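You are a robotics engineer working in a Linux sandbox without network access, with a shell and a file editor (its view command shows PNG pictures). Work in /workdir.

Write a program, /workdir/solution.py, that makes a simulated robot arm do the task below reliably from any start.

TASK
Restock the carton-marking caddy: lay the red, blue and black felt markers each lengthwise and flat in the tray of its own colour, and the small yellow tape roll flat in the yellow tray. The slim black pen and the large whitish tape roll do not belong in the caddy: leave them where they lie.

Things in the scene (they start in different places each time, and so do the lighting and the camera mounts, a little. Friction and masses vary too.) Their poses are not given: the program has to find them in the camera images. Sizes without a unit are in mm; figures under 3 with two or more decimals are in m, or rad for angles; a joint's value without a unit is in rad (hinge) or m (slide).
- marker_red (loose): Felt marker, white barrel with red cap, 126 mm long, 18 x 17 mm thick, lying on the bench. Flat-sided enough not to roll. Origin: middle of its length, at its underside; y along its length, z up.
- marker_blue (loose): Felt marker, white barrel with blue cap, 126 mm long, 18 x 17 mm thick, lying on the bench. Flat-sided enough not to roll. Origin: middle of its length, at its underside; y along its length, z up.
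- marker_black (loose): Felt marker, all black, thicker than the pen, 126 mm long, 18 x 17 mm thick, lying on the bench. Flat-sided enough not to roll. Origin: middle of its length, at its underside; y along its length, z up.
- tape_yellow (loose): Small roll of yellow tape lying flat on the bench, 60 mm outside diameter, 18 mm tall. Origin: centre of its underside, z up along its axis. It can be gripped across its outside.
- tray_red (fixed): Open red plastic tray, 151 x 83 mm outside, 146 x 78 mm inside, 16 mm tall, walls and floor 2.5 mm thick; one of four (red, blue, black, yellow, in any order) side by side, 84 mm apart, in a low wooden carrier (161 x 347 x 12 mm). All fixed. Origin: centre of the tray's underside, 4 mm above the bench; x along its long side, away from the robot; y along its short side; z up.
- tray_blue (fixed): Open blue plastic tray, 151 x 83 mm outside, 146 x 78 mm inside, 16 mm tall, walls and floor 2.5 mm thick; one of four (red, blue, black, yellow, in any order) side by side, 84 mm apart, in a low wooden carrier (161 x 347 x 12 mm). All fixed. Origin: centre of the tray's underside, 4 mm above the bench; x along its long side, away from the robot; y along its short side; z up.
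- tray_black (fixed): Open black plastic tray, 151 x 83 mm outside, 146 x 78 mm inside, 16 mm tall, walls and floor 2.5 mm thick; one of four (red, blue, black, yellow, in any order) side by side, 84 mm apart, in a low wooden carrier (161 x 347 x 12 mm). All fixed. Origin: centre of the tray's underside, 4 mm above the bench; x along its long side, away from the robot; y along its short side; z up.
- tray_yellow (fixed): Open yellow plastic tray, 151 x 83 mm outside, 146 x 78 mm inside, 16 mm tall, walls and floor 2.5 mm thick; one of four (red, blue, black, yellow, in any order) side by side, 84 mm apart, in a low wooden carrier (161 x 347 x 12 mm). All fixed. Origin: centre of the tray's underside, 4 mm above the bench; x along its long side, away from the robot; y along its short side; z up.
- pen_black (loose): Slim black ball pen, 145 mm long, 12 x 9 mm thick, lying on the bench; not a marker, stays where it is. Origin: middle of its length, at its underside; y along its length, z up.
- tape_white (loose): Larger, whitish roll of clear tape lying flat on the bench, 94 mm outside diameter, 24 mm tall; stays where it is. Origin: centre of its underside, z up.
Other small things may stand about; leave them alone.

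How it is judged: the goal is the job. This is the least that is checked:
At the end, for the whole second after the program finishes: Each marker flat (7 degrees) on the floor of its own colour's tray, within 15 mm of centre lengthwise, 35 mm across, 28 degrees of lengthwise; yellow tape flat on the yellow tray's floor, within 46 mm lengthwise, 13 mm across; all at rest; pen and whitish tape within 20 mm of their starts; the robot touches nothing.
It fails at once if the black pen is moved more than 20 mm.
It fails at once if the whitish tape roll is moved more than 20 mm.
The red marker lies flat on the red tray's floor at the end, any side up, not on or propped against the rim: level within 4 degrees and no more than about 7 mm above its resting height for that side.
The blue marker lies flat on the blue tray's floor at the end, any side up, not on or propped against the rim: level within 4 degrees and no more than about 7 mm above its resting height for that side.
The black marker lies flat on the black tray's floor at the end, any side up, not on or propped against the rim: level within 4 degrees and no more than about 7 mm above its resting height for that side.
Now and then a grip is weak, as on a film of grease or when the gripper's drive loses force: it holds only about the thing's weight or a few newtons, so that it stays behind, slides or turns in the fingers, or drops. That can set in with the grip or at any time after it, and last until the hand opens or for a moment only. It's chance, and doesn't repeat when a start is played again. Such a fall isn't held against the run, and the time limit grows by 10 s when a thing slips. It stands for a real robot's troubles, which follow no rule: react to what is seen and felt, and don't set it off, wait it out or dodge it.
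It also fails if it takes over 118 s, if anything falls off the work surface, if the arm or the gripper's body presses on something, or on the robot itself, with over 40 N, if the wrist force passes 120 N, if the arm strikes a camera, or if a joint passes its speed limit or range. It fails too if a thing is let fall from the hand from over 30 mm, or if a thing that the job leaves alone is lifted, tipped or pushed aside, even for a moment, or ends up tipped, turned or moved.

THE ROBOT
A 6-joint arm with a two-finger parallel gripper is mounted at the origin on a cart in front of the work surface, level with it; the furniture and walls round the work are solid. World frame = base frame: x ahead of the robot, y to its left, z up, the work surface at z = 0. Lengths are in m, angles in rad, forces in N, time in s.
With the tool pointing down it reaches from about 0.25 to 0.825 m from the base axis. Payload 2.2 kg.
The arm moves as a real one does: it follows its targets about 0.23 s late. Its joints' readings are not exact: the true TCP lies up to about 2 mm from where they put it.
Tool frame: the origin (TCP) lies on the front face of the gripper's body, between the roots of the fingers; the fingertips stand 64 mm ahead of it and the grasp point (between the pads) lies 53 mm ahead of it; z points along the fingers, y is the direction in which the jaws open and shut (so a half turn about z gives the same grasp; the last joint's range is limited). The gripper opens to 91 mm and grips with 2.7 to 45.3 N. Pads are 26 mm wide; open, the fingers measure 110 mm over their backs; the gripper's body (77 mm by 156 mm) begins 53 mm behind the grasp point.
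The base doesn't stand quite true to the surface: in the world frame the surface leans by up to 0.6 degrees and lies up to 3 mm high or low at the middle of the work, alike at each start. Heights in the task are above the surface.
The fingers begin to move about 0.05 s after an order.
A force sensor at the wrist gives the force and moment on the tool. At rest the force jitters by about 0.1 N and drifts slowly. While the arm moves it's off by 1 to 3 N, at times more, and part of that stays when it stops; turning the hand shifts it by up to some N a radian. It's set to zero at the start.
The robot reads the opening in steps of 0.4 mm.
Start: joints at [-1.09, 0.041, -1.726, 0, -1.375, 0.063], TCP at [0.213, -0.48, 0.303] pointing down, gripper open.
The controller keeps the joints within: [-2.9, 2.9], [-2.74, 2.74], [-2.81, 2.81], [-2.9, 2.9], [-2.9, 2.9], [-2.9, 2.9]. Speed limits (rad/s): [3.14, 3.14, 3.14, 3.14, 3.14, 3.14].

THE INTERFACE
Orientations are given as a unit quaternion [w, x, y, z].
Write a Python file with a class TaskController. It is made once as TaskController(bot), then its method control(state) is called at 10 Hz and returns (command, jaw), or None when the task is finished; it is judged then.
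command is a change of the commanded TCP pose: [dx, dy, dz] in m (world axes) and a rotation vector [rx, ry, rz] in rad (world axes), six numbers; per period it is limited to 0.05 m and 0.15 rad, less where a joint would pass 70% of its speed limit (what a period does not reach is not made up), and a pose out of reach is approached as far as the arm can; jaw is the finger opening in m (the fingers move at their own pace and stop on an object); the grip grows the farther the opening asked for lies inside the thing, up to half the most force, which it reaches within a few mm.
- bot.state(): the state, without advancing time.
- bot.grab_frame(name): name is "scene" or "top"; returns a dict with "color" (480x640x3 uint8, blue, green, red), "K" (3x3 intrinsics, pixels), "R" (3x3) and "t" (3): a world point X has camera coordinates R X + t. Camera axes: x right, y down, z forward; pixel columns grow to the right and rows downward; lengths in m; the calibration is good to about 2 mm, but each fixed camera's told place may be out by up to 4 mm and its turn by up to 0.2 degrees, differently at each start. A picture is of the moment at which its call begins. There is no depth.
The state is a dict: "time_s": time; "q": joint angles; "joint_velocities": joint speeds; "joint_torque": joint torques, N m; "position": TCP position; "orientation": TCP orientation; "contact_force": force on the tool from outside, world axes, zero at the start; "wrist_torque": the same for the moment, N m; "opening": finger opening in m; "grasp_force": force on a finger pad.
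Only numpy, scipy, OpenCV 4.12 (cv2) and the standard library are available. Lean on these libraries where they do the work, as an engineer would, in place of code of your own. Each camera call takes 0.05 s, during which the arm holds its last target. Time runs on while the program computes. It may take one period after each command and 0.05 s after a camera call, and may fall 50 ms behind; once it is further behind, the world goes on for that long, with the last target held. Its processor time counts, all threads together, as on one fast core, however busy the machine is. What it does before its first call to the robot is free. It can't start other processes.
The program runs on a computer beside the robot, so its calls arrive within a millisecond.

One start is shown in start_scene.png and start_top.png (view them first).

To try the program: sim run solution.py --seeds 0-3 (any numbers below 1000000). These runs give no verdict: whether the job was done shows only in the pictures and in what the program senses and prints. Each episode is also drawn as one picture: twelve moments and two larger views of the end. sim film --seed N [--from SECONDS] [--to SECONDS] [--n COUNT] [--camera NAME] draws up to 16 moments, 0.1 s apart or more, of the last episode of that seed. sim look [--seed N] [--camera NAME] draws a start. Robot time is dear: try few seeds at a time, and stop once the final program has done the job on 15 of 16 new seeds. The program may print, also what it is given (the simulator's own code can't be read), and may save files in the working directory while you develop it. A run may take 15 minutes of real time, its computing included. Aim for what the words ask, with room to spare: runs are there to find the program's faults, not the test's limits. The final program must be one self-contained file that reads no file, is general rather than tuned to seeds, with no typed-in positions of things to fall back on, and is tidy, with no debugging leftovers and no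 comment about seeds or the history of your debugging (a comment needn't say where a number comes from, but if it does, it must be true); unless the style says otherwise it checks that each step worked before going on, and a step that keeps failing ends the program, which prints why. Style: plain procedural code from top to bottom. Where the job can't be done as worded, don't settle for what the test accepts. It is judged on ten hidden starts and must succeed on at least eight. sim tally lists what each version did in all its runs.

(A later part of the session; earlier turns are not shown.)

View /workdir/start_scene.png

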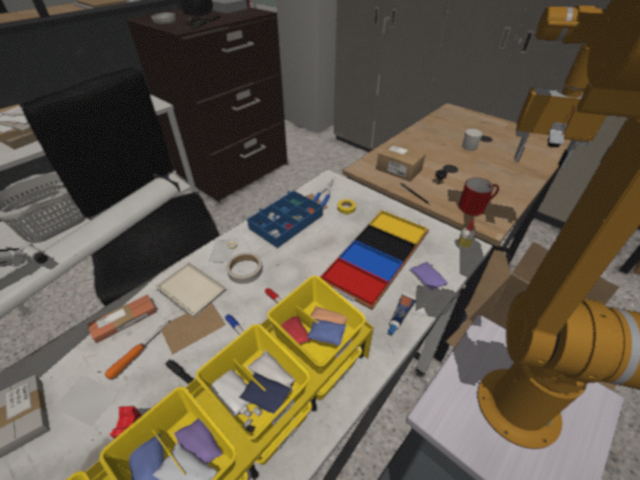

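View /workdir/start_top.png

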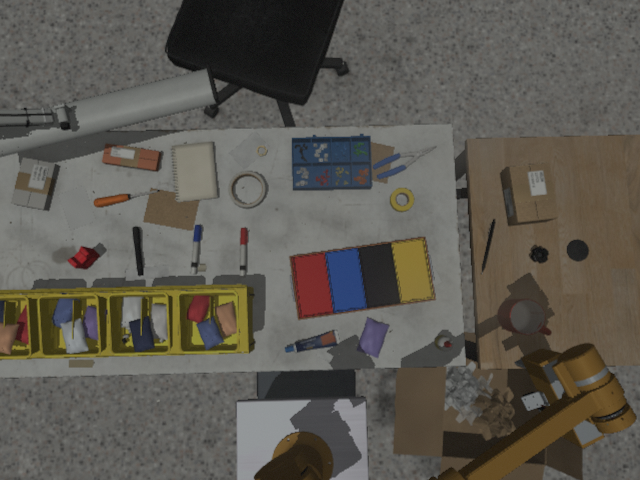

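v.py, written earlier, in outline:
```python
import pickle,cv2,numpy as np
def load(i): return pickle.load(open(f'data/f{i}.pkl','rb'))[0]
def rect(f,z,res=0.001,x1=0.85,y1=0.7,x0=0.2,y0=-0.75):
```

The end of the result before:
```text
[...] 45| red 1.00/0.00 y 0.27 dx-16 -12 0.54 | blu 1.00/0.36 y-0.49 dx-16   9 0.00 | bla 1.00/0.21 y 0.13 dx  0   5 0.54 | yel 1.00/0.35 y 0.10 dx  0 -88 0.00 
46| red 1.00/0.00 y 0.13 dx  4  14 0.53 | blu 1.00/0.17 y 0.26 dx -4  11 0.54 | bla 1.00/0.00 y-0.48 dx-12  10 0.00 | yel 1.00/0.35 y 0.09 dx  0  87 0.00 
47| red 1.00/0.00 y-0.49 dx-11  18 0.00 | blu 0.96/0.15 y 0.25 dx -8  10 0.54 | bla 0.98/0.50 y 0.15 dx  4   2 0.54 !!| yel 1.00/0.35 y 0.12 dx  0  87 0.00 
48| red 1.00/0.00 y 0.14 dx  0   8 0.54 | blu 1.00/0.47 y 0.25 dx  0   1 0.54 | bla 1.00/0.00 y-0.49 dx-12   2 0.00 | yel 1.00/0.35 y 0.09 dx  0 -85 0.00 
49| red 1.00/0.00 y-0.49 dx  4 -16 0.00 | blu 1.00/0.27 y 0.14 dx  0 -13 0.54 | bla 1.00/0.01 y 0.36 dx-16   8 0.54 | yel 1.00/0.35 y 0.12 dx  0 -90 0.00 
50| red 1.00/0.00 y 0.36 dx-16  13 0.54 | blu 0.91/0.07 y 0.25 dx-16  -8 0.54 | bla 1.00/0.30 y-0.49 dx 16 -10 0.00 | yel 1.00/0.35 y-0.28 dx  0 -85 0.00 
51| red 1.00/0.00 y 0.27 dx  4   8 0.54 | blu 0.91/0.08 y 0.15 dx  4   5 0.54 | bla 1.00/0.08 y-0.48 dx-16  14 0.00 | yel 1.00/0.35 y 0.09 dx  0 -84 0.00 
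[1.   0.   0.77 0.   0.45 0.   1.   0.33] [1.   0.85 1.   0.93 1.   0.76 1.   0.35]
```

```bash
cd /workdir; cat solution.py devtail.py > dev.py; sim run dev.py --seeds 0-0; ls -t pics | head -3
```

```text
seed 0: ran (64.71 s, 0.46 s of it while the program computed)
  peaks (forces smoothed over 0.04 s; joint_speed as a share of its limit): {'wrist_N': 59.56, 'joint_speed': 0.39}
  printed:
    red touch [ 0.496 -0.486  0.287] 0.0007612776516144615
    put [ 0.434 -0.156  0.074] 0.007816687722712712
    blue touch [0.52  0.134 0.099] -0.0024796090544085755
    put [ 0.457 -0.238  0.074] 0.009854130218653598
    black touch [0.537 0.389 0.017] -0.004375702459211678
    put [ 0.451 -0.323  0.074] 0.00893762595132258
    yellow touch [ 0.675  0.103 -1.497] -0.0016318759577921907
    put [ 0.444 -0.071 -1.497] 0.005146888699573263
    log 0
seed 0 drawn, picture: /workdir/pics/film_13_0.png
1 run
film_13_0.png
look_52.png
look_51.png
```

View /workdir/pics/film_13_0.png

```bash
cd /workdir; cat > lg.py <<'E'
import pickle,sys,numpy as np
log,pics,sc=pickle.load(open(f'data/r{sys.argv[1]}.pkl','rb')); a,b=map(float,sys.argv[2:4])
c=log[0][0]['position'].copy()
for st,o in log:
    if a<=st['time_s']<=b: print(f"{st['time_s']:.2f}",np.round((st['position']-[0,0,.064])*1e3,1),'cmd',np.round((c-[0,0,.064])*1e3,1),'F',np.round(st['contact_force'],1),'M',np.round(st['wrist_torque'],2),f"op {st['opening']*1e3:.1f} g {st['grasp_force']:.1f}",o and round(o[1],3))
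    if o: c+=o[0][:3]
E
python3 lg.py 0 1 15; cat > endv.py <<'E'
import pickle,sys
from v import *
log,pics,sc=pickle.load(open(f'data/r{sys.argv[1]}.pkl','rb'))
p=pics[-1][1]; p['color']=np.uint8(p['color'])
a=rect(p,0.015,0.0004,0.57,0.03,0.35,-0.41); b=rect(sc,0.015,0.0004,0.57,0.03,0.35,-0.41)
cv2.imwrite('a.png',cv2.convertScaleAbs(np.vstack([a,b]),alpha=1.7))
E
python3 endv.py 0
```

View /workdir/a.png

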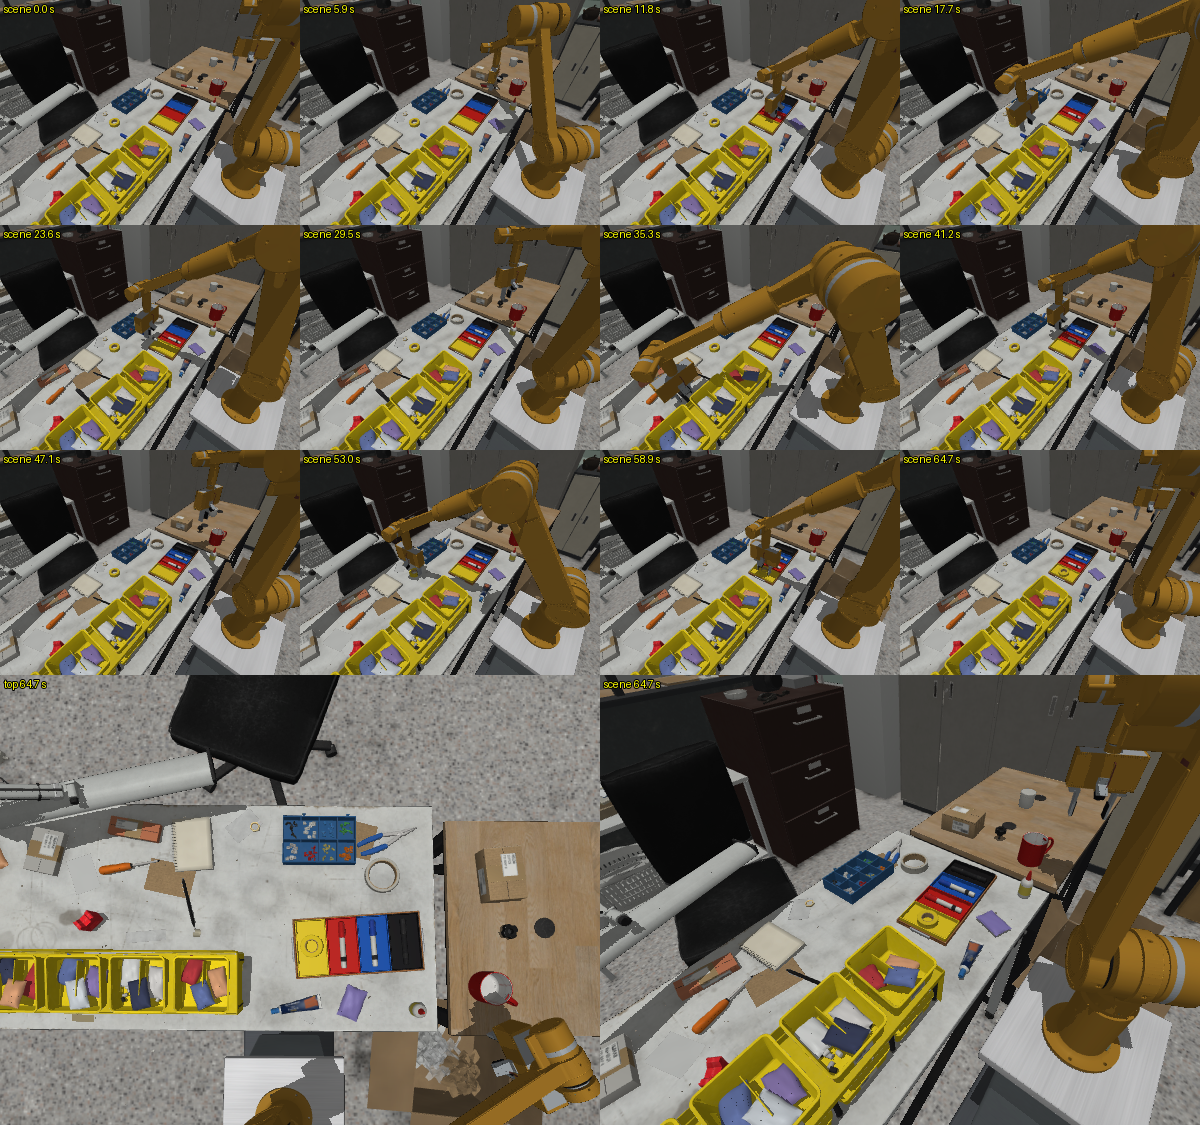

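```text
1.06 [ 292.5 -481.6  237.5] cmd [ 342.7 -482.6  234.3] F [-1.3  1.1 -0.1] M [0.01 0.02 0.  ] op 48.2 g 0.0 0.048
1.16 [ 314.2 -482.7  237. ] cmd [ 364.3 -483.1  233.7] F [-0.7  0.3 -0.2] M [0.   0.05 0.  ] op 47.8 g 0.0 0.048
1.26 [ 335.7 -483.3  236.4] cmd [ 385.9 -483.7  233.1] F [-2.2  0.  -0.2] M [0.   0.05 0.01] op 47.8 g 0.0 0.048
1.36 [ 357.3 -483.9  235.9] cmd [ 407.6 -484.2  232.5] F [-1.7  2.1 -1.4] M [0.   0.06 0.02] op 47.8 g 0.0 0.048
1.46 [ 378.9 -484.5  235.4] cmd [ 429.2 -484.7  231.9] F [-1.9 -0.7 -1. ] M [0.   0.07 0.02] op 47.8 g 0.0 0.048
1.56 [ 400.5 -485.1  234.9] cmd [ 450.8 -485.2  231.3] F [-3.1  0.3  0.3] M [-0.01  0.07  0.02] op 47.8 g 0.0 0.048
1.66 [ 422.1 -485.7  234.4] cmd [ 472.5 -485.8  230.7] F [-1.6 -0.8  0.8] M [-0.01  0.08  0.02] op 47.8 g 0.0 0.048
1.76 [ 443.7 -486.3  233.8] cmd [ 487.5 -486.1  230.2] F [-2.5 -0.2 -1.1] M [-0.02  0.06  0.03] op 47.8 g 0.0 0.048
1.86 [ 463.4 -486.7  233.2] cmd [ 495.4 -486.3  230. ] F [-0.9 -2.3 -0.4] M [-0.03  0.06  0.02] op 47.8 g 0.0 0.048
1.96 [ 478.6 -486.9  232.4] cmd [ 496.  -486.3  230. ] F [-1.  -2.2 -0.3] M [-0.02  0.04  0.02] op 47.8 g 0.0 0.048
2.06 [ 487.7 -486.9  231.8] cmd [ 496.  -486.3  220. ] F [-1.9 -1.2  0.2] M [-0.02  0.05  0.02] op 47.8 g 0.0 0.048
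2.16 [ 491.7 -486.6  228.8] cmd [ 496.  -486.3  200. ] F [-2.7 -1.3  0.2] M [-0.03  0.04  0.03] op 47.8 g 0.0 0.048
2.26 [ 495.1 -488.   222.3] cmd [ 496.  -486.3  170. ] F [-1.8 -1.1  2. ] M [-0.05  0.07  0.03] op 47.8 g 0.0 0.048
2.36 [ 497.2 -489.1  205.2] cmd [ 496.  -486.3  140. ] F [-3.  -1.1  0.3] M [-0.03  0.08  0.02] op 47.8 g 0.0 0.048
2.46 [ 497.6 -489.2  179.7] cmd [ 496.  -486.3  110. ] F [-2.8 -1.2 -0.5] M [-0.02  0.08  0.03] op 47.8 g 0.0 0.048
2.56 [ 497.9 -489.3  151.6] cmd [ 496.  -486.3   80. ] F [-2.7 -1.4  0.8] M [-0.03  0.07  0.02] op 47.8 g 0.0 0.048
2.66 [ 498.1 -489.5  122.5] cmd [ 496.  -486.3   53.3] F [-2.2 -1.3 -0.1] M [-0.02  0.09  0.03] op 47.8 g 0.0 0.048
2.76 [ 498.1 -489.5   93.7] cmd [ 496.  -486.3   36.7] F [-1.2  0.3 -1.7] M [-0.03  0.08  0.02] op 47.8 g 0.0 0.048
2.86 [ 497.8 -489.2   68.8] cmd [ 496.  -486.3   30. ] F [-2.4 -2.1 -0.3] M [-0.03  0.08  0.03] op 47.8 g 0.0 0.048
2.96 [ 497.4 -488.8   50.8] cmd [ 496.  -486.3   30. ] F [-2.7 -1.3 -0. ] M [-0.04  0.08  0.03] op 47.8 g 0.0 0.048
3.06 [ 496.7 -488.2   40.2] cmd [ 496.  -486.3   30. ] F [-2.2 -1.3  0.1] M [-0.01  0.07  0.02] op 47.8 g 0.0 0.048
3.16 [ 496.4 -487.9   35.5] cmd [ 496.  -486.3   30. ] F [-2.8 -1.6 -0.7] M [-0.05  0.08  0.02] op 47.8 g 0.0 0.048
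3.26 [ 496.6 -487.2   33.4] cmd [ 496.  -486.3   30. ] F [-2.2 -1.3  0. ] M [-0.03  0.07  0.03] op 47.8 g 0.0 0.048
3.36 [ 496.6 -486.9   32.4] cmd [ 496.  -486.3   30. ] F [-2.6 -1.7 -0.2] M [-0.03  0.09  0.03] op 47.8 g 0.0 0.048
3.46 [ 496.5 -486.8   31.8] cmd [ 496.  -486.3   30. ] F [-2.6 -1.3  0.1] M [-0.02  0.07  0.03] op 47.8 g 0.0 0.048
3.56 [ 496.4 -486.7   31.4] cmd [ 496.  -486.3   28.5] F [-2.6 -1.5  0. ] M [-0.02  0.09  0.03] op 47.8 g 0.0 0.048
3.66 [ 496.4 -486.7   30.7] cmd [ 496.  -486.3   27. ] F [-2.7 -1.5 -0.2] M [-0.04  0.09  0.03] op 47.8 g 0.0 0.048
3.76 [ 496.3 -486.6   29.5] cmd [ 496.  -486.3   25.5] F [-2.5 -1.4  0.1] M [-0.03  0.08  0.02] op 47.8 g 0.0 0.048
3.86 [ 496.2 -486.6   28.1] cmd [ 496.  -486.3   24. ] F [-2.5 -1.4  0. ] M [-0.03  0.08  0.03] op 47.8 g 0.0 0.048
3.96 [ 496.2 -486.5   26.6] cmd [ 496.  -486.3   22.5] F [-2.6 -1.2 -0.1] M [-0.04  0.09  0.02] op 47.8 g 0.0 0.048
4.06 [ 496.2 -486.5   25.1] cmd [ 496.  -486.3   21. ] F [-2.5 -1.3  0.4] M [-0.02  0.09  0.02] op 47.8 g 0.0 0.048
4.16 [ 496.2 -486.5   23.6] cmd [ 496.  -486.3   19.5] F [-2.4 -2.  -0.1] M [-0.03  0.07  0.04] op 47.8 g 0.0 0.048
4.26 [ 496.2 -486.5   22.1] cmd [ 496.  -486.3   18. ] F [-2.2 -1.6  0.2] M [-0.02  0.08  0.03] op 47.8 g 0.0 0.048
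4.36 [ 496.2 -486.5   20.6] cmd [ 496.  -486.3   16.5] F [-2.5 -1.3 -0.4] M [-0.03  0.08  0.03] op 47.8 g 0.0 0.048
4.46 [ 496.2 -486.5   19.1] cmd [ 496.  -486.3   15. ] F [-2.3 -1.2 -0.3] M [-0.04  0.06  0.02] op 47.8 g 0.0 0.048
4.56 [ 496.2 -486.5   17.7] cmd [ 496.  -486.3   13.5] F [-2.2 -0.9 -0.2] M [-0.03  0.08  0.02] op 47.8 g 0.0 0.048
4.66 [ 496.2 -486.5   16.1] cmd [ 496.  -486.3   12. ] F [-2.4 -1.6 -0. ] M [-0.03  0.08  0.02] op 47.8 g 0.0 0.048
4.76 [ 496.2 -486.5   14.6] cmd [ 496.  -486.3   10.5] F [-2.7 -1.6 -0. ] M [-0.03  0.08  0.03] op 47.8 g 0.0 0.048
4.86 [ 496.3 -486.4   13.1] cmd [ 496.  -486.3    9. ] F [-2.4 -1.6 -0.2] M [-0.04  0.09  0.03] op 47.8 g 0.0 0.048
4.96 [ 496.3 -486.4   11.6] cmd [ 496.  -486.3    7.5] F [-2.5 -1.3  0. ] M [-0.04  0.07  0.03] op 47.8 g 0.0 0.048
5.06 [ 496.3 -486.4   10.1] cmd [ 496.  -486.3    6. ] F [-2.5 -1.6 -0.3] M [-0.04  0.08  0.02] op 47.8 g 0.0 0.048
5.16 [ 496.3 -486.4    8.6] cmd [ 496.  -486.3    4.5] F [-3.1 -1.7 -0.6] M [-0.04  0.09  0.02] op 47.8 g 0.0 0.048
5.26 [ 496.3 -486.4    7.1] cmd [ 496.  -486.3    3. ] F [-2.5 -1.7  0.2] M [-0.03  0.09  0.03] op 47.8 g 0.0 0.048
5.36 [ 496.3 -486.4    5.6] cmd [ 496.  -486.3    1.5] F [-2.6 -1.2  0.2] M [-0.03  0.09  0.04] op 47.8 g 0.0 0.048
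5.46 [ 496.3 -486.4    4.1] cmd [ 496.  -486.3   -0. ] F [-2.8 -1.6  0.2] M [-0.03  0.08  0.03] op 47.8 g 0.0 0.048
5.56 [ 496.3 -486.4    2.6] cmd [ 496.  -486.3   -1.5] F [-2.3 -1.4  0.3] M [-0.03  0.07  0.01] op 47.8 g 0.0 0.048
5.66 [ 496.3 -486.4    1.1] cmd [ 496.  -486.3   -3. ] F [-2.3 -1.2  0. ] M [-0.03  0.08  0.02] op 47.8 g 0.0 0.048
5.76 [ 496.3 -486.4    0.8] cmd [ 496.  -486.3   -4.5] F [-4.5  1.1  9.1] M [ 0.19  0.41 -0.02] op 47.8 g 4.6 0.048
5.86 [ 496.4 -486.4    0.7] cmd [ 496.  -486.3    4.8] F [-6.1  3.  14.3] M [ 0.4   0.66 -0.04] op 47.8 g 7.2 0.048
5.96 [ 496.4 -486.4    0.7] cmd [ 496.  -486.3    4.8] F [-6.3  3.1 14. ] M [ 0.41  0.66 -0.04] op 47.8 g 7.1 0.048
6.06 [ 496.4 -486.4    0.7] cmd [ 496.  -486.3    4.8] F [-5.5  2.1 11.1] M [ 0.33  0.57 -0.03] op 47.8 g 5.6 0.048
6.16 [ 496.3 -486.4    0.8] cmd [ 496.  -486.3    4.8] F [-4.9  1.4  7.6] M [ 0.26  0.5  -0.02] op 47.8 g 3.8 0.0
6.26 [ 496.4 -486.6    0.8] cmd [ 496.  -486.3    4.8] F [-2.4 -4.2  2.9] M [-0.64 -0.01  0.01] op 45.5 g 1.4 0.0
6.36 [ 496.1 -486.1    0.8] cmd [ 496.  -486.3    4.8] F [-2.5 -1.2 -0.3] M [0.01 0.08 0.02] op 36.1 g 0.0 0.0
6.46 [ 495.8 -485.9    1.8] cmd [ 496.  -486.3    4.8] F [-2.6 -1.6 -0.3] M [-0.04  0.09  0.03] op 25.1 g 0.0 0.0
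6.56 [ 495.8 -485.9    3.1] cmd [ 496.  -486.3    4.8] F [-2.9 -1.9 -0.4] M [-0.04  0.08  0.03] op 15.7 g 21.8 0.0
6.66 [ 495.9 -486.     4. ] cmd [ 496.  -486.3    4.8] F [-2.2 -1.3 -0.2] M [-0.03  0.09  0.02] op 15.7 g 21.8 0.0
6.76 [ 495.9 -486.     4.5] cmd [ 496.  -486.3    8.8] F [-2.5 -1.4 -0.2] M [-0.03  0.08  0.02] op 15.7 g 21.8 0.0
6.86 [ 495.7 -485.8    5.8] cmd [ 496.  -486.3   16.8] F [-2.4 -1.4 -0.2] M [-0.03  0.09  0.03] op 15.7 g 21.8 0.0
6.96 [ 495.2 -485.3    9.2] cmd [ 496.  -486.3   28.8] F [-2.8 -1.6 -0.3] M [-0.04  0.09  0.02] op 15.7 g 21.8 0.0
7.06 [ 494.3 -484.5   15.6] cmd [ 496.  -486.3   40.8] F [-2.8 -1.5 -0.2] M [-0.05  0.09  0.03] op 15.7 g 21.8 0.0
7.16 [ 494.5 -484.8   25.8] cmd [ 496.  -486.3   51.2] F [-2.1 -0.1  1.1] M [-0.02  0.09  0.03] op 15.7 g 21.8 0.0
7.26 [ 495.6 -485.7   37.9] cmd [ 496.  -486.3   57.6] F [-2.6 -0.8 -0.6] M [-0.04  0.08  0.03] op 15.7 g 21.8 0.0
7.36 [ 496.2 -486.2   48.1] cmd [ 496.  -486.3   60. ] F [-2.1 -1.5  0.4] M [-0.02  0.09  0.03] op 15.7 g 21.8 0.0
7.46 [ 496.3 -486.4   54.9] cmd [ 494.5 -478.1   60. ] F [-2.5 -0.9  0. ] M [-0.04  0.08  0.03] op 15.7 g 21.8 0.0
7.56 [ 496.8 -486.1   60.4] cmd [ 491.5 -461.8   60. ] F [-1.7 -1.8 -0.6] M [-0.1   0.05  0.01] op 15.7 g 21.8 0.0
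7.66 [ 495.7 -478.7   64. ] cmd [ 486.9 -437.2   60. ] F [-2.7 -2.7 -0. ] M [-0.11  0.06  0.02] op 15.7 g 21.8 0.0
7.76 [ 492.3 -462.7   63.7] cmd [ 482.3 -412.6   60. ] F [-2.9 -1.3  0.5] M [-0.06  0.07  0.03] op 15.7 g 21.8 0.0
7.86 [ 488.9 -442.2   63.9] cmd [ 477.7 -388.    60. ] F [-1.5 -1.3  1. ] M [-0.04  0.08  0.02] op 15.7 g 21.8 0.0
7.96 [ 485.1 -419.3   64.4] cmd [ 473.1 -363.4   60. ] F [-2.6 -0.9 -0.4] M [-0.04  0.07  0.03] op 15.7 g 21.8 0.0
8.06 [ 480.9 -395.3   64.6] cmd [ 468.6 -338.9   60. ] F [-2.4 -0.7 -1. ] M [-0.04  0.08  0.02] op 15.7 g 21.8 0.0
8.16 [ 476.6 -370.9   64.7] cmd [ 464.  -314.3   60. ] F [-3.7 -1.6 -0.2] M [-0.03  0.07  0.02] op 15.7 g 21.8 0.0
8.26 [ 472.2 -346.3   64.7] cmd [ 459.4 -289.7   60. ] F [-1.3 -2.  -0.4] M [-0.03  0.08  0.02] op 15.7 g 21.8 0.0
8.36 [ 467.7 -321.7   64.7] cmd [ 454.8 -265.1   60. ] F [-2.9 -3.5  0. ] M [-0.04  0.08  0.02] op 15.7 g 21.8 0.0
8.46 [ 463.2 -297.    64.7] cmd [ 450.2 -240.6   60. ] F [-3.4 -1.1  0.3] M [-0.03  0.07  0.01] op 15.7 g 21.8 0.0
8.56 [ 458.7 -272.3   64.7] cmd [ 445.7 -216.    60. ] F [-2.4 -2.3 -0.4] M [-0.03  0.08  0.02] op 15.7 g 21.8 0.0
8.66 [ 454.2 -247.6   64.7] cmd [ 441.1 -191.4   60. ] F [-2.1 -3.4 -1.6] M [-0.01  0.07  0.02] op 15.7 g 21.8 0.0
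8.76 [ 449.6 -223.2   64.7] cmd [ 437.3 -171.3   60. ] F [-0.2 -0.4 -0. ] M [-0.01  0.07  0.02] op 15.7 g 21.8 0.0
8.86 [ 445.2 -200.    64.6] cmd [ 435.1 -159.3   60. ] F [-3.3 -0.7 -1.9] M [0.02 0.08 0.02] op 15.7 g 21.8 0.0
8.96 [ 441.4 -181.    64.6] cmd [ 434.4 -155.6   60. ] F [-2.9 -1.7 -0.3] M [0.02 0.09 0.03] op 15.7 g 21.8 0.0
9.06 [ 438.8 -168.3   64.4] cmd [ 434.4 -155.6   56. ] F [-3.3 -1.1  0.2] M [0.03 0.09 0.02] op 15.7 g 21.8 0.0
9.16 [ 437.3 -161.5   62.2] cmd [ 434.4 -155.6   48. ] F [-2.  -0.6  0.3] M [0.01 0.08 0.02] op 15.7 g 21.8 0.0
9.26 [ 436.3 -158.6   58.5] cmd [ 434.4 -155.6   39.7] F [-2.3 -1.   0.3] M [0.   0.08 0.01] op 15.7 g 21.8 0.0
9.36 [ 436.  -157.6   52.6] cmd [ 434.4 -155.6   35.3] F [-2.  -0.5  0.1] M [-0.02  0.06  0.01] op 15.7 g 21.8 0.0
9.46 [ 435.2 -156.8   45.1] cmd [ 434.4 -155.6   35. ] F [-2.4 -1.3  0. ] M [-0.02  0.07  0.03] op 15.7 g 21.8 0.0
9.56 [ 434.5 -156.4   39.9] cmd [ 434.4 -155.6   35. ] F [-2.  -1.  -0.5] M [-0.01  0.08  0.03] op 15.7 g 21.8 0.0
9.66 [ 434.5 -156.2   37.6] cmd [ 434.4 -155.6   35. ] F [-2.1 -1.4 -0.1] M [-0.02  0.07  0.03] op 15.7 g 21.8 0.0
9.76 [ 434.6 -156.1   36.7] cmd [ 434.4 -155.6   35. ] F [-2.2 -1.2 -0.1] M [-0.02  0.08  0.03] op 15.7 g 21.8 0.0
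9.86 [ 434.6 -156.1   36.3] cmd [ 434.4 -155.6   33.5] F [-2.6 -1.2 -0.2] M [-0.02  0.08  0.02] op 15.7 g 21.8 0.0
9.96 [ 434.7 -156.    35.7] cmd [ 434.4 -155.6   32. ] F [-2.5 -1.2 -0.1] M [-0.03  0.07  0.03] op 15.7 g 21.8 0.0
10.06 [ 434.6 -156.    34.5] cmd [ 434.4 -155.6   30.5] F [-2.2 -0.6 -0. ] M [-0.02  0.08  0.02] op 15.7 g 21.8 0.0
10.16 [ 434.5 -156.    33.1] cmd [ 434.4 -155.6   29. ] F [-2.3 -0.5 -0.3] M [-0.02  0.07  0.02] op 15.7 g 21.8 0.0
10.26 [ 434.5 -155.9   31.6] cmd [ 434.4 -155.6   27.5] F [-2.7 -0.9 -0.4] M [-0.02  0.07  0.01] op 15.7 g 21.8 0.0
10.36 [ 434.5 -155.9   30.1] cmd [ 434.4 -155.6   26. ] F [-2.2 -1.4 -0.2] M [-0.02  0.08  0.02] op 15.7 g 21.8 0.0
10.46 [ 434.5 -155.9   28.6] cmd [ 434.4 -155.6   24.5] F [-2.2 -0.9 -0.3] M [-0.02  0.08  0.01] op 15.7 g 21.8 0.0
10.56 [ 434.5 -155.9   27.1] cmd [ 434.4 -155.6   23. ] F [-2.3 -0.9 -0. ] M [-0.02  0.08  0.02] op 15.7 g 21.8 0.0
10.66 [ 434.5 -155.9   25.7] cmd [ 434.4 -155.6   21.5] F [-1.8 -1.4  0.1] M [-0.02  0.07  0.02] op 15.7 g 21.8 0.0
10.76 [ 434.5 -155.9   24.2] cmd [ 434.4 -155.6   20. ] F [-2.6 -1.3  0.3] M [-0.01  0.08  0.02] op 15.7 g 21.8 0.0
10.86 [ 434.5 -155.9   22.7] cmd [ 434.4 -155.6   18.5] F [-2.5 -1.2 -0.1] M [-0.    0.07  0.02] op 15.7 g 21.8 0.0
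10.96 [ 434.5 -155.9   21.2] cmd [ 434.4 -155.6   17. ] F [-1.9 -0.9 -0.4] M [-0.01  0.08  0.02] op 15.7 g 21.8 0.0
11.06 [ 434.5 -155.9   19.7] cmd [ 434.4 -155.6   15.5] F [-2.  -1.  -0.2] M [-0.02  0.08  0.02] op 15.7 g 21.8 0.0
11.16 [ 434.5 -155.9   18.2] cmd [ 434.4 -155.6   14. ] F [-2.8 -0.7 -0.4] M [-0.01  0.08  0.02] op 15.7 g 21.8 0.0
11.26 [ 434.5 -155.9   16.7] cmd [ 434.4 -155.6   12.5] F [-2.6 -1.3 -0.1] M [-0.03  0.09  0.02] op 15.7 g 21.8 0.0
11.36 [ 434.5 -155.9   15.2] cmd [ 434.4 -155.6   11. ] F [-2.6 -1.1 -0.2] M [-0.02  0.08  0.03] op 15.7 g 21.8 0.0
11.46 [ 434.5 -155.9   13.7] cmd [ 434.4 -155.6    9.5] F [-2.1 -1.2 -0.5] M [-0.02  0.07  0.02] op 15.7 g 21.8 0.0
11.56 [ 434.5 -156.    12.2] cmd [ 434.4 -155.6    8. ] F [-2.6 -1.1 -0.1] M [-0.02  0.07  0.02] op 15.7 g 21.8 0.0
11.66 [ 434.5 -155.9   10.7] cmd [ 434.4 -155.6    6.5] F [-2.3 -1.2  0.2] M [-0.02  0.07  0.02] op 15.7 g 21.8 0.0
11.76 [ 434.5 -155.9    9.2] cmd [ 434.4 -155.6    5. ] F [-2.2 -1.2  0. ] M [-0.02  0.08  0.02] op 15.7 g 21.8 0.0
11.86 [ 434.5 -156.     7.8] cmd [ 434.4 -155.6    3.5] F [-4.4 -0.2  7.1] M [0.13 0.36 0.05] op 15.7 g 22.0 0.0
11.96 [ 434.6 -156.     7.7] cmd [ 434.4 -155.6    8.3] F [-5.8  0.7 18.6] M [0.3  0.66 0.05] op 15.7 g 22.3 0.0
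12.06 [ 434.6 -156.     7.7] cmd [ 434.4 -155.6    8.3] F [-5.7  0.7 18.6] M [0.3  0.67 0.04] op 15.7 g 22.3 0.0
12.16 [ 434.6 -156.     7.7] cmd [ 434.4 -155.6    8.3] F [-5.9  0.8 18.6] M [0.3  0.67 0.05] op 15.7 g 22.3 0.033
12.26 [ 434.3 -155.9    7.3] cmd [ 434.4 -155.6    8.3] F [-1.4 -0.6  0.5] M [-0.04 -0.    0.03] op 18.0 g 0.0 0.033
12.36 [ 434.1 -155.8    7.1] cmd [ 434.4 -155.6    8.3] F [-2.8 -0.6 -0.7] M [0.01 0.13 0.02] op 27.4 g 0.0 0.033
12.46 [ 434.2 -155.9    7.2] cmd [ 434.4 -155.6    8.3] F [-2.5 -0.7  0.2] M [-0.02  0.06  0.03] op 32.1 g 0.0 0.033
12.56 [ 434.2 -155.9    7.2] cmd [ 434.4 -155.6    8.3] F [-2.2 -0.7  0.1] M [-0.01  0.07  0.01] op 32.9 g 0.0 0.033
12.66 [ 434.3 -155.9    7.4] cmd [ 434.4 -155.6    8.3] F [-2.1 -0.8  0.3] M [-0.03  0.06  0.01] op 32.9 g 0.0 0.033
12.76 [ 434.2 -155.9    8.2] cmd [ 434.4 -155.6   21.6] F [-2.4 -0.9 -0.1] M [-0.01  0.06  0.02] op 32.9 g 0.0 0.033
12.86 [ 432.9 -155.5   11.9] cmd [ 434.4 -155.6   48.3] F [-2.5 -1.1 -1. ] M [-0.03  0.05  0.02] op 32.9 g 0.0 0.033
12.96 [ 430.1 -154.7   23.1] cmd [ 434.4 -155.6   88.3] F [-2.4 -1.3 -0.2] M [-0.02  0.09  0.02] op 32.9 g 0.0 0.033
13.06 [ 430.  -154.7   46.4] cmd [ 434.4 -155.6  128.3] F [-2.4 -0.7 -0.3] M [-0.01  0.06  0.02] op 32.9 g 0.0 0.033
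13.16 [ 431.5 -155.1   79.3] cmd [ 434.4 -155.6  168.3] F [-1.4 -1.1  0.5] M [-0.02  0.07  0.02] op 32.9 g 0.0 0.033
13.26 [ 432.7 -155.4  116.3] cmd [ 431.4 -160.   202.3] F [-2.5  0.1  0. ] M [-0.02  0.07  0.03] op 32.9 g 0.0 0.033
13.36 [ 432.9 -155.9  153.3] cmd [ 421.7 -174.2  223.2] F [-0.6 -0.9 -0.3] M [0.02 0.04 0.02] op 32.9 g 0.0 0.033
13.46 [ 429.5 -161.2  185.1] cmd [ 405.4 -197.9  231. ] F [-1.8  0.6  2.7] M [0.04 0.04 0.02] op 32.9 g 0.0 0.033
13.56 [ 420.7 -174.2  207.4] cmd [ 385.6 -227.   231.8] F [-2.3  0.2  0.4] M [0.04 0.03 0.01] op 32.9 g 0.0 0.033
13.66 [ 406.8 -194.8  219.7] cmd [ 365.7 -256.   232.5] F [-2.2 -0.6  0.5] M [0.02 0.05 0.02] op 32.9 g 0.0 0.033
13.76 [ 389.7 -220.   225.4] cmd [ 345.8 -285.1  233.2] F [-1.8 -0.7  0.8] M [0.02 0.04 0.01] op 32.9 g 0.0 0.033
13.86 [ 371.  -247.3  228. ] cmd [ 326.  -314.1  233.9] F [-3.2  0.1 -0. ] M [0.01 0.05 0.01] op 32.9 g 0.0 0.033
13.96 [ 351.9 -275.6  230.6] cmd [ 306.1 -343.2  234.6] F [-4.3 -0.9  1.8] M [0.01 0.06 0.02] op 32.9 g 0.0 0.033
14.06 [ 332.6 -304.1  233.5] cmd [ 286.2 -372.2  235.3] F [-1.3  1.9  1. ] M [0.   0.05 0.  ] op 32.9 g 0.0 0.033
14.16 [ 313.1 -332.9  234.8] cmd [ 266.4 -401.2  236. ] F [-1.5  2.   0.3] M [0.01 0.04 0.01] op 32.9 g 0.0 0.033
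14.26 [ 293.6 -361.6  235.7] cmd [ 246.5 -430.3  236.7] F [-0.6 -0.8 -1.5] M [0.02 0.03 0.  ] op 32.9 g 0.0 0.033
14.36 [ 274.2 -390.3  236.6] cmd [ 228.7 -456.4  237.4] F [-1.  -0.5 -0.2] M [-0.    0.02 -0.01] op 32.9 g 0.0 0.033
14.46 [ 255.3 -418.2  237.4] cmd [ 217.5 -472.8  237.8] F [-0.7 -0.4 -0.4] M [-0.03  0.04 -0.  ] op 32.9 g 0.0 0.033
14.56 [ 238.8 -442.2  237.9] cmd [ 212.9 -479.5  237.9] F [ 0.1 -0.5 -0.1] M [-0.05  0.05  0.  ] op 32.9 g 0.0 0.033
14.66 [ 226.7 -459.2  238.2] cmd [ 212.9 -479.5  237.9] F [-1.5 -0.8 -0.1] M [-0.03  0.04  0.01] op 32.9 g 0.0 0.033
14.76 [ 219.6 -469.1  238.4] cmd [ 212.9 -479.5  237.9] F [-0.6 -0.2  0.4] M [-0.02  0.03 -0.01] op 32.9 g 0.0 0.048
```

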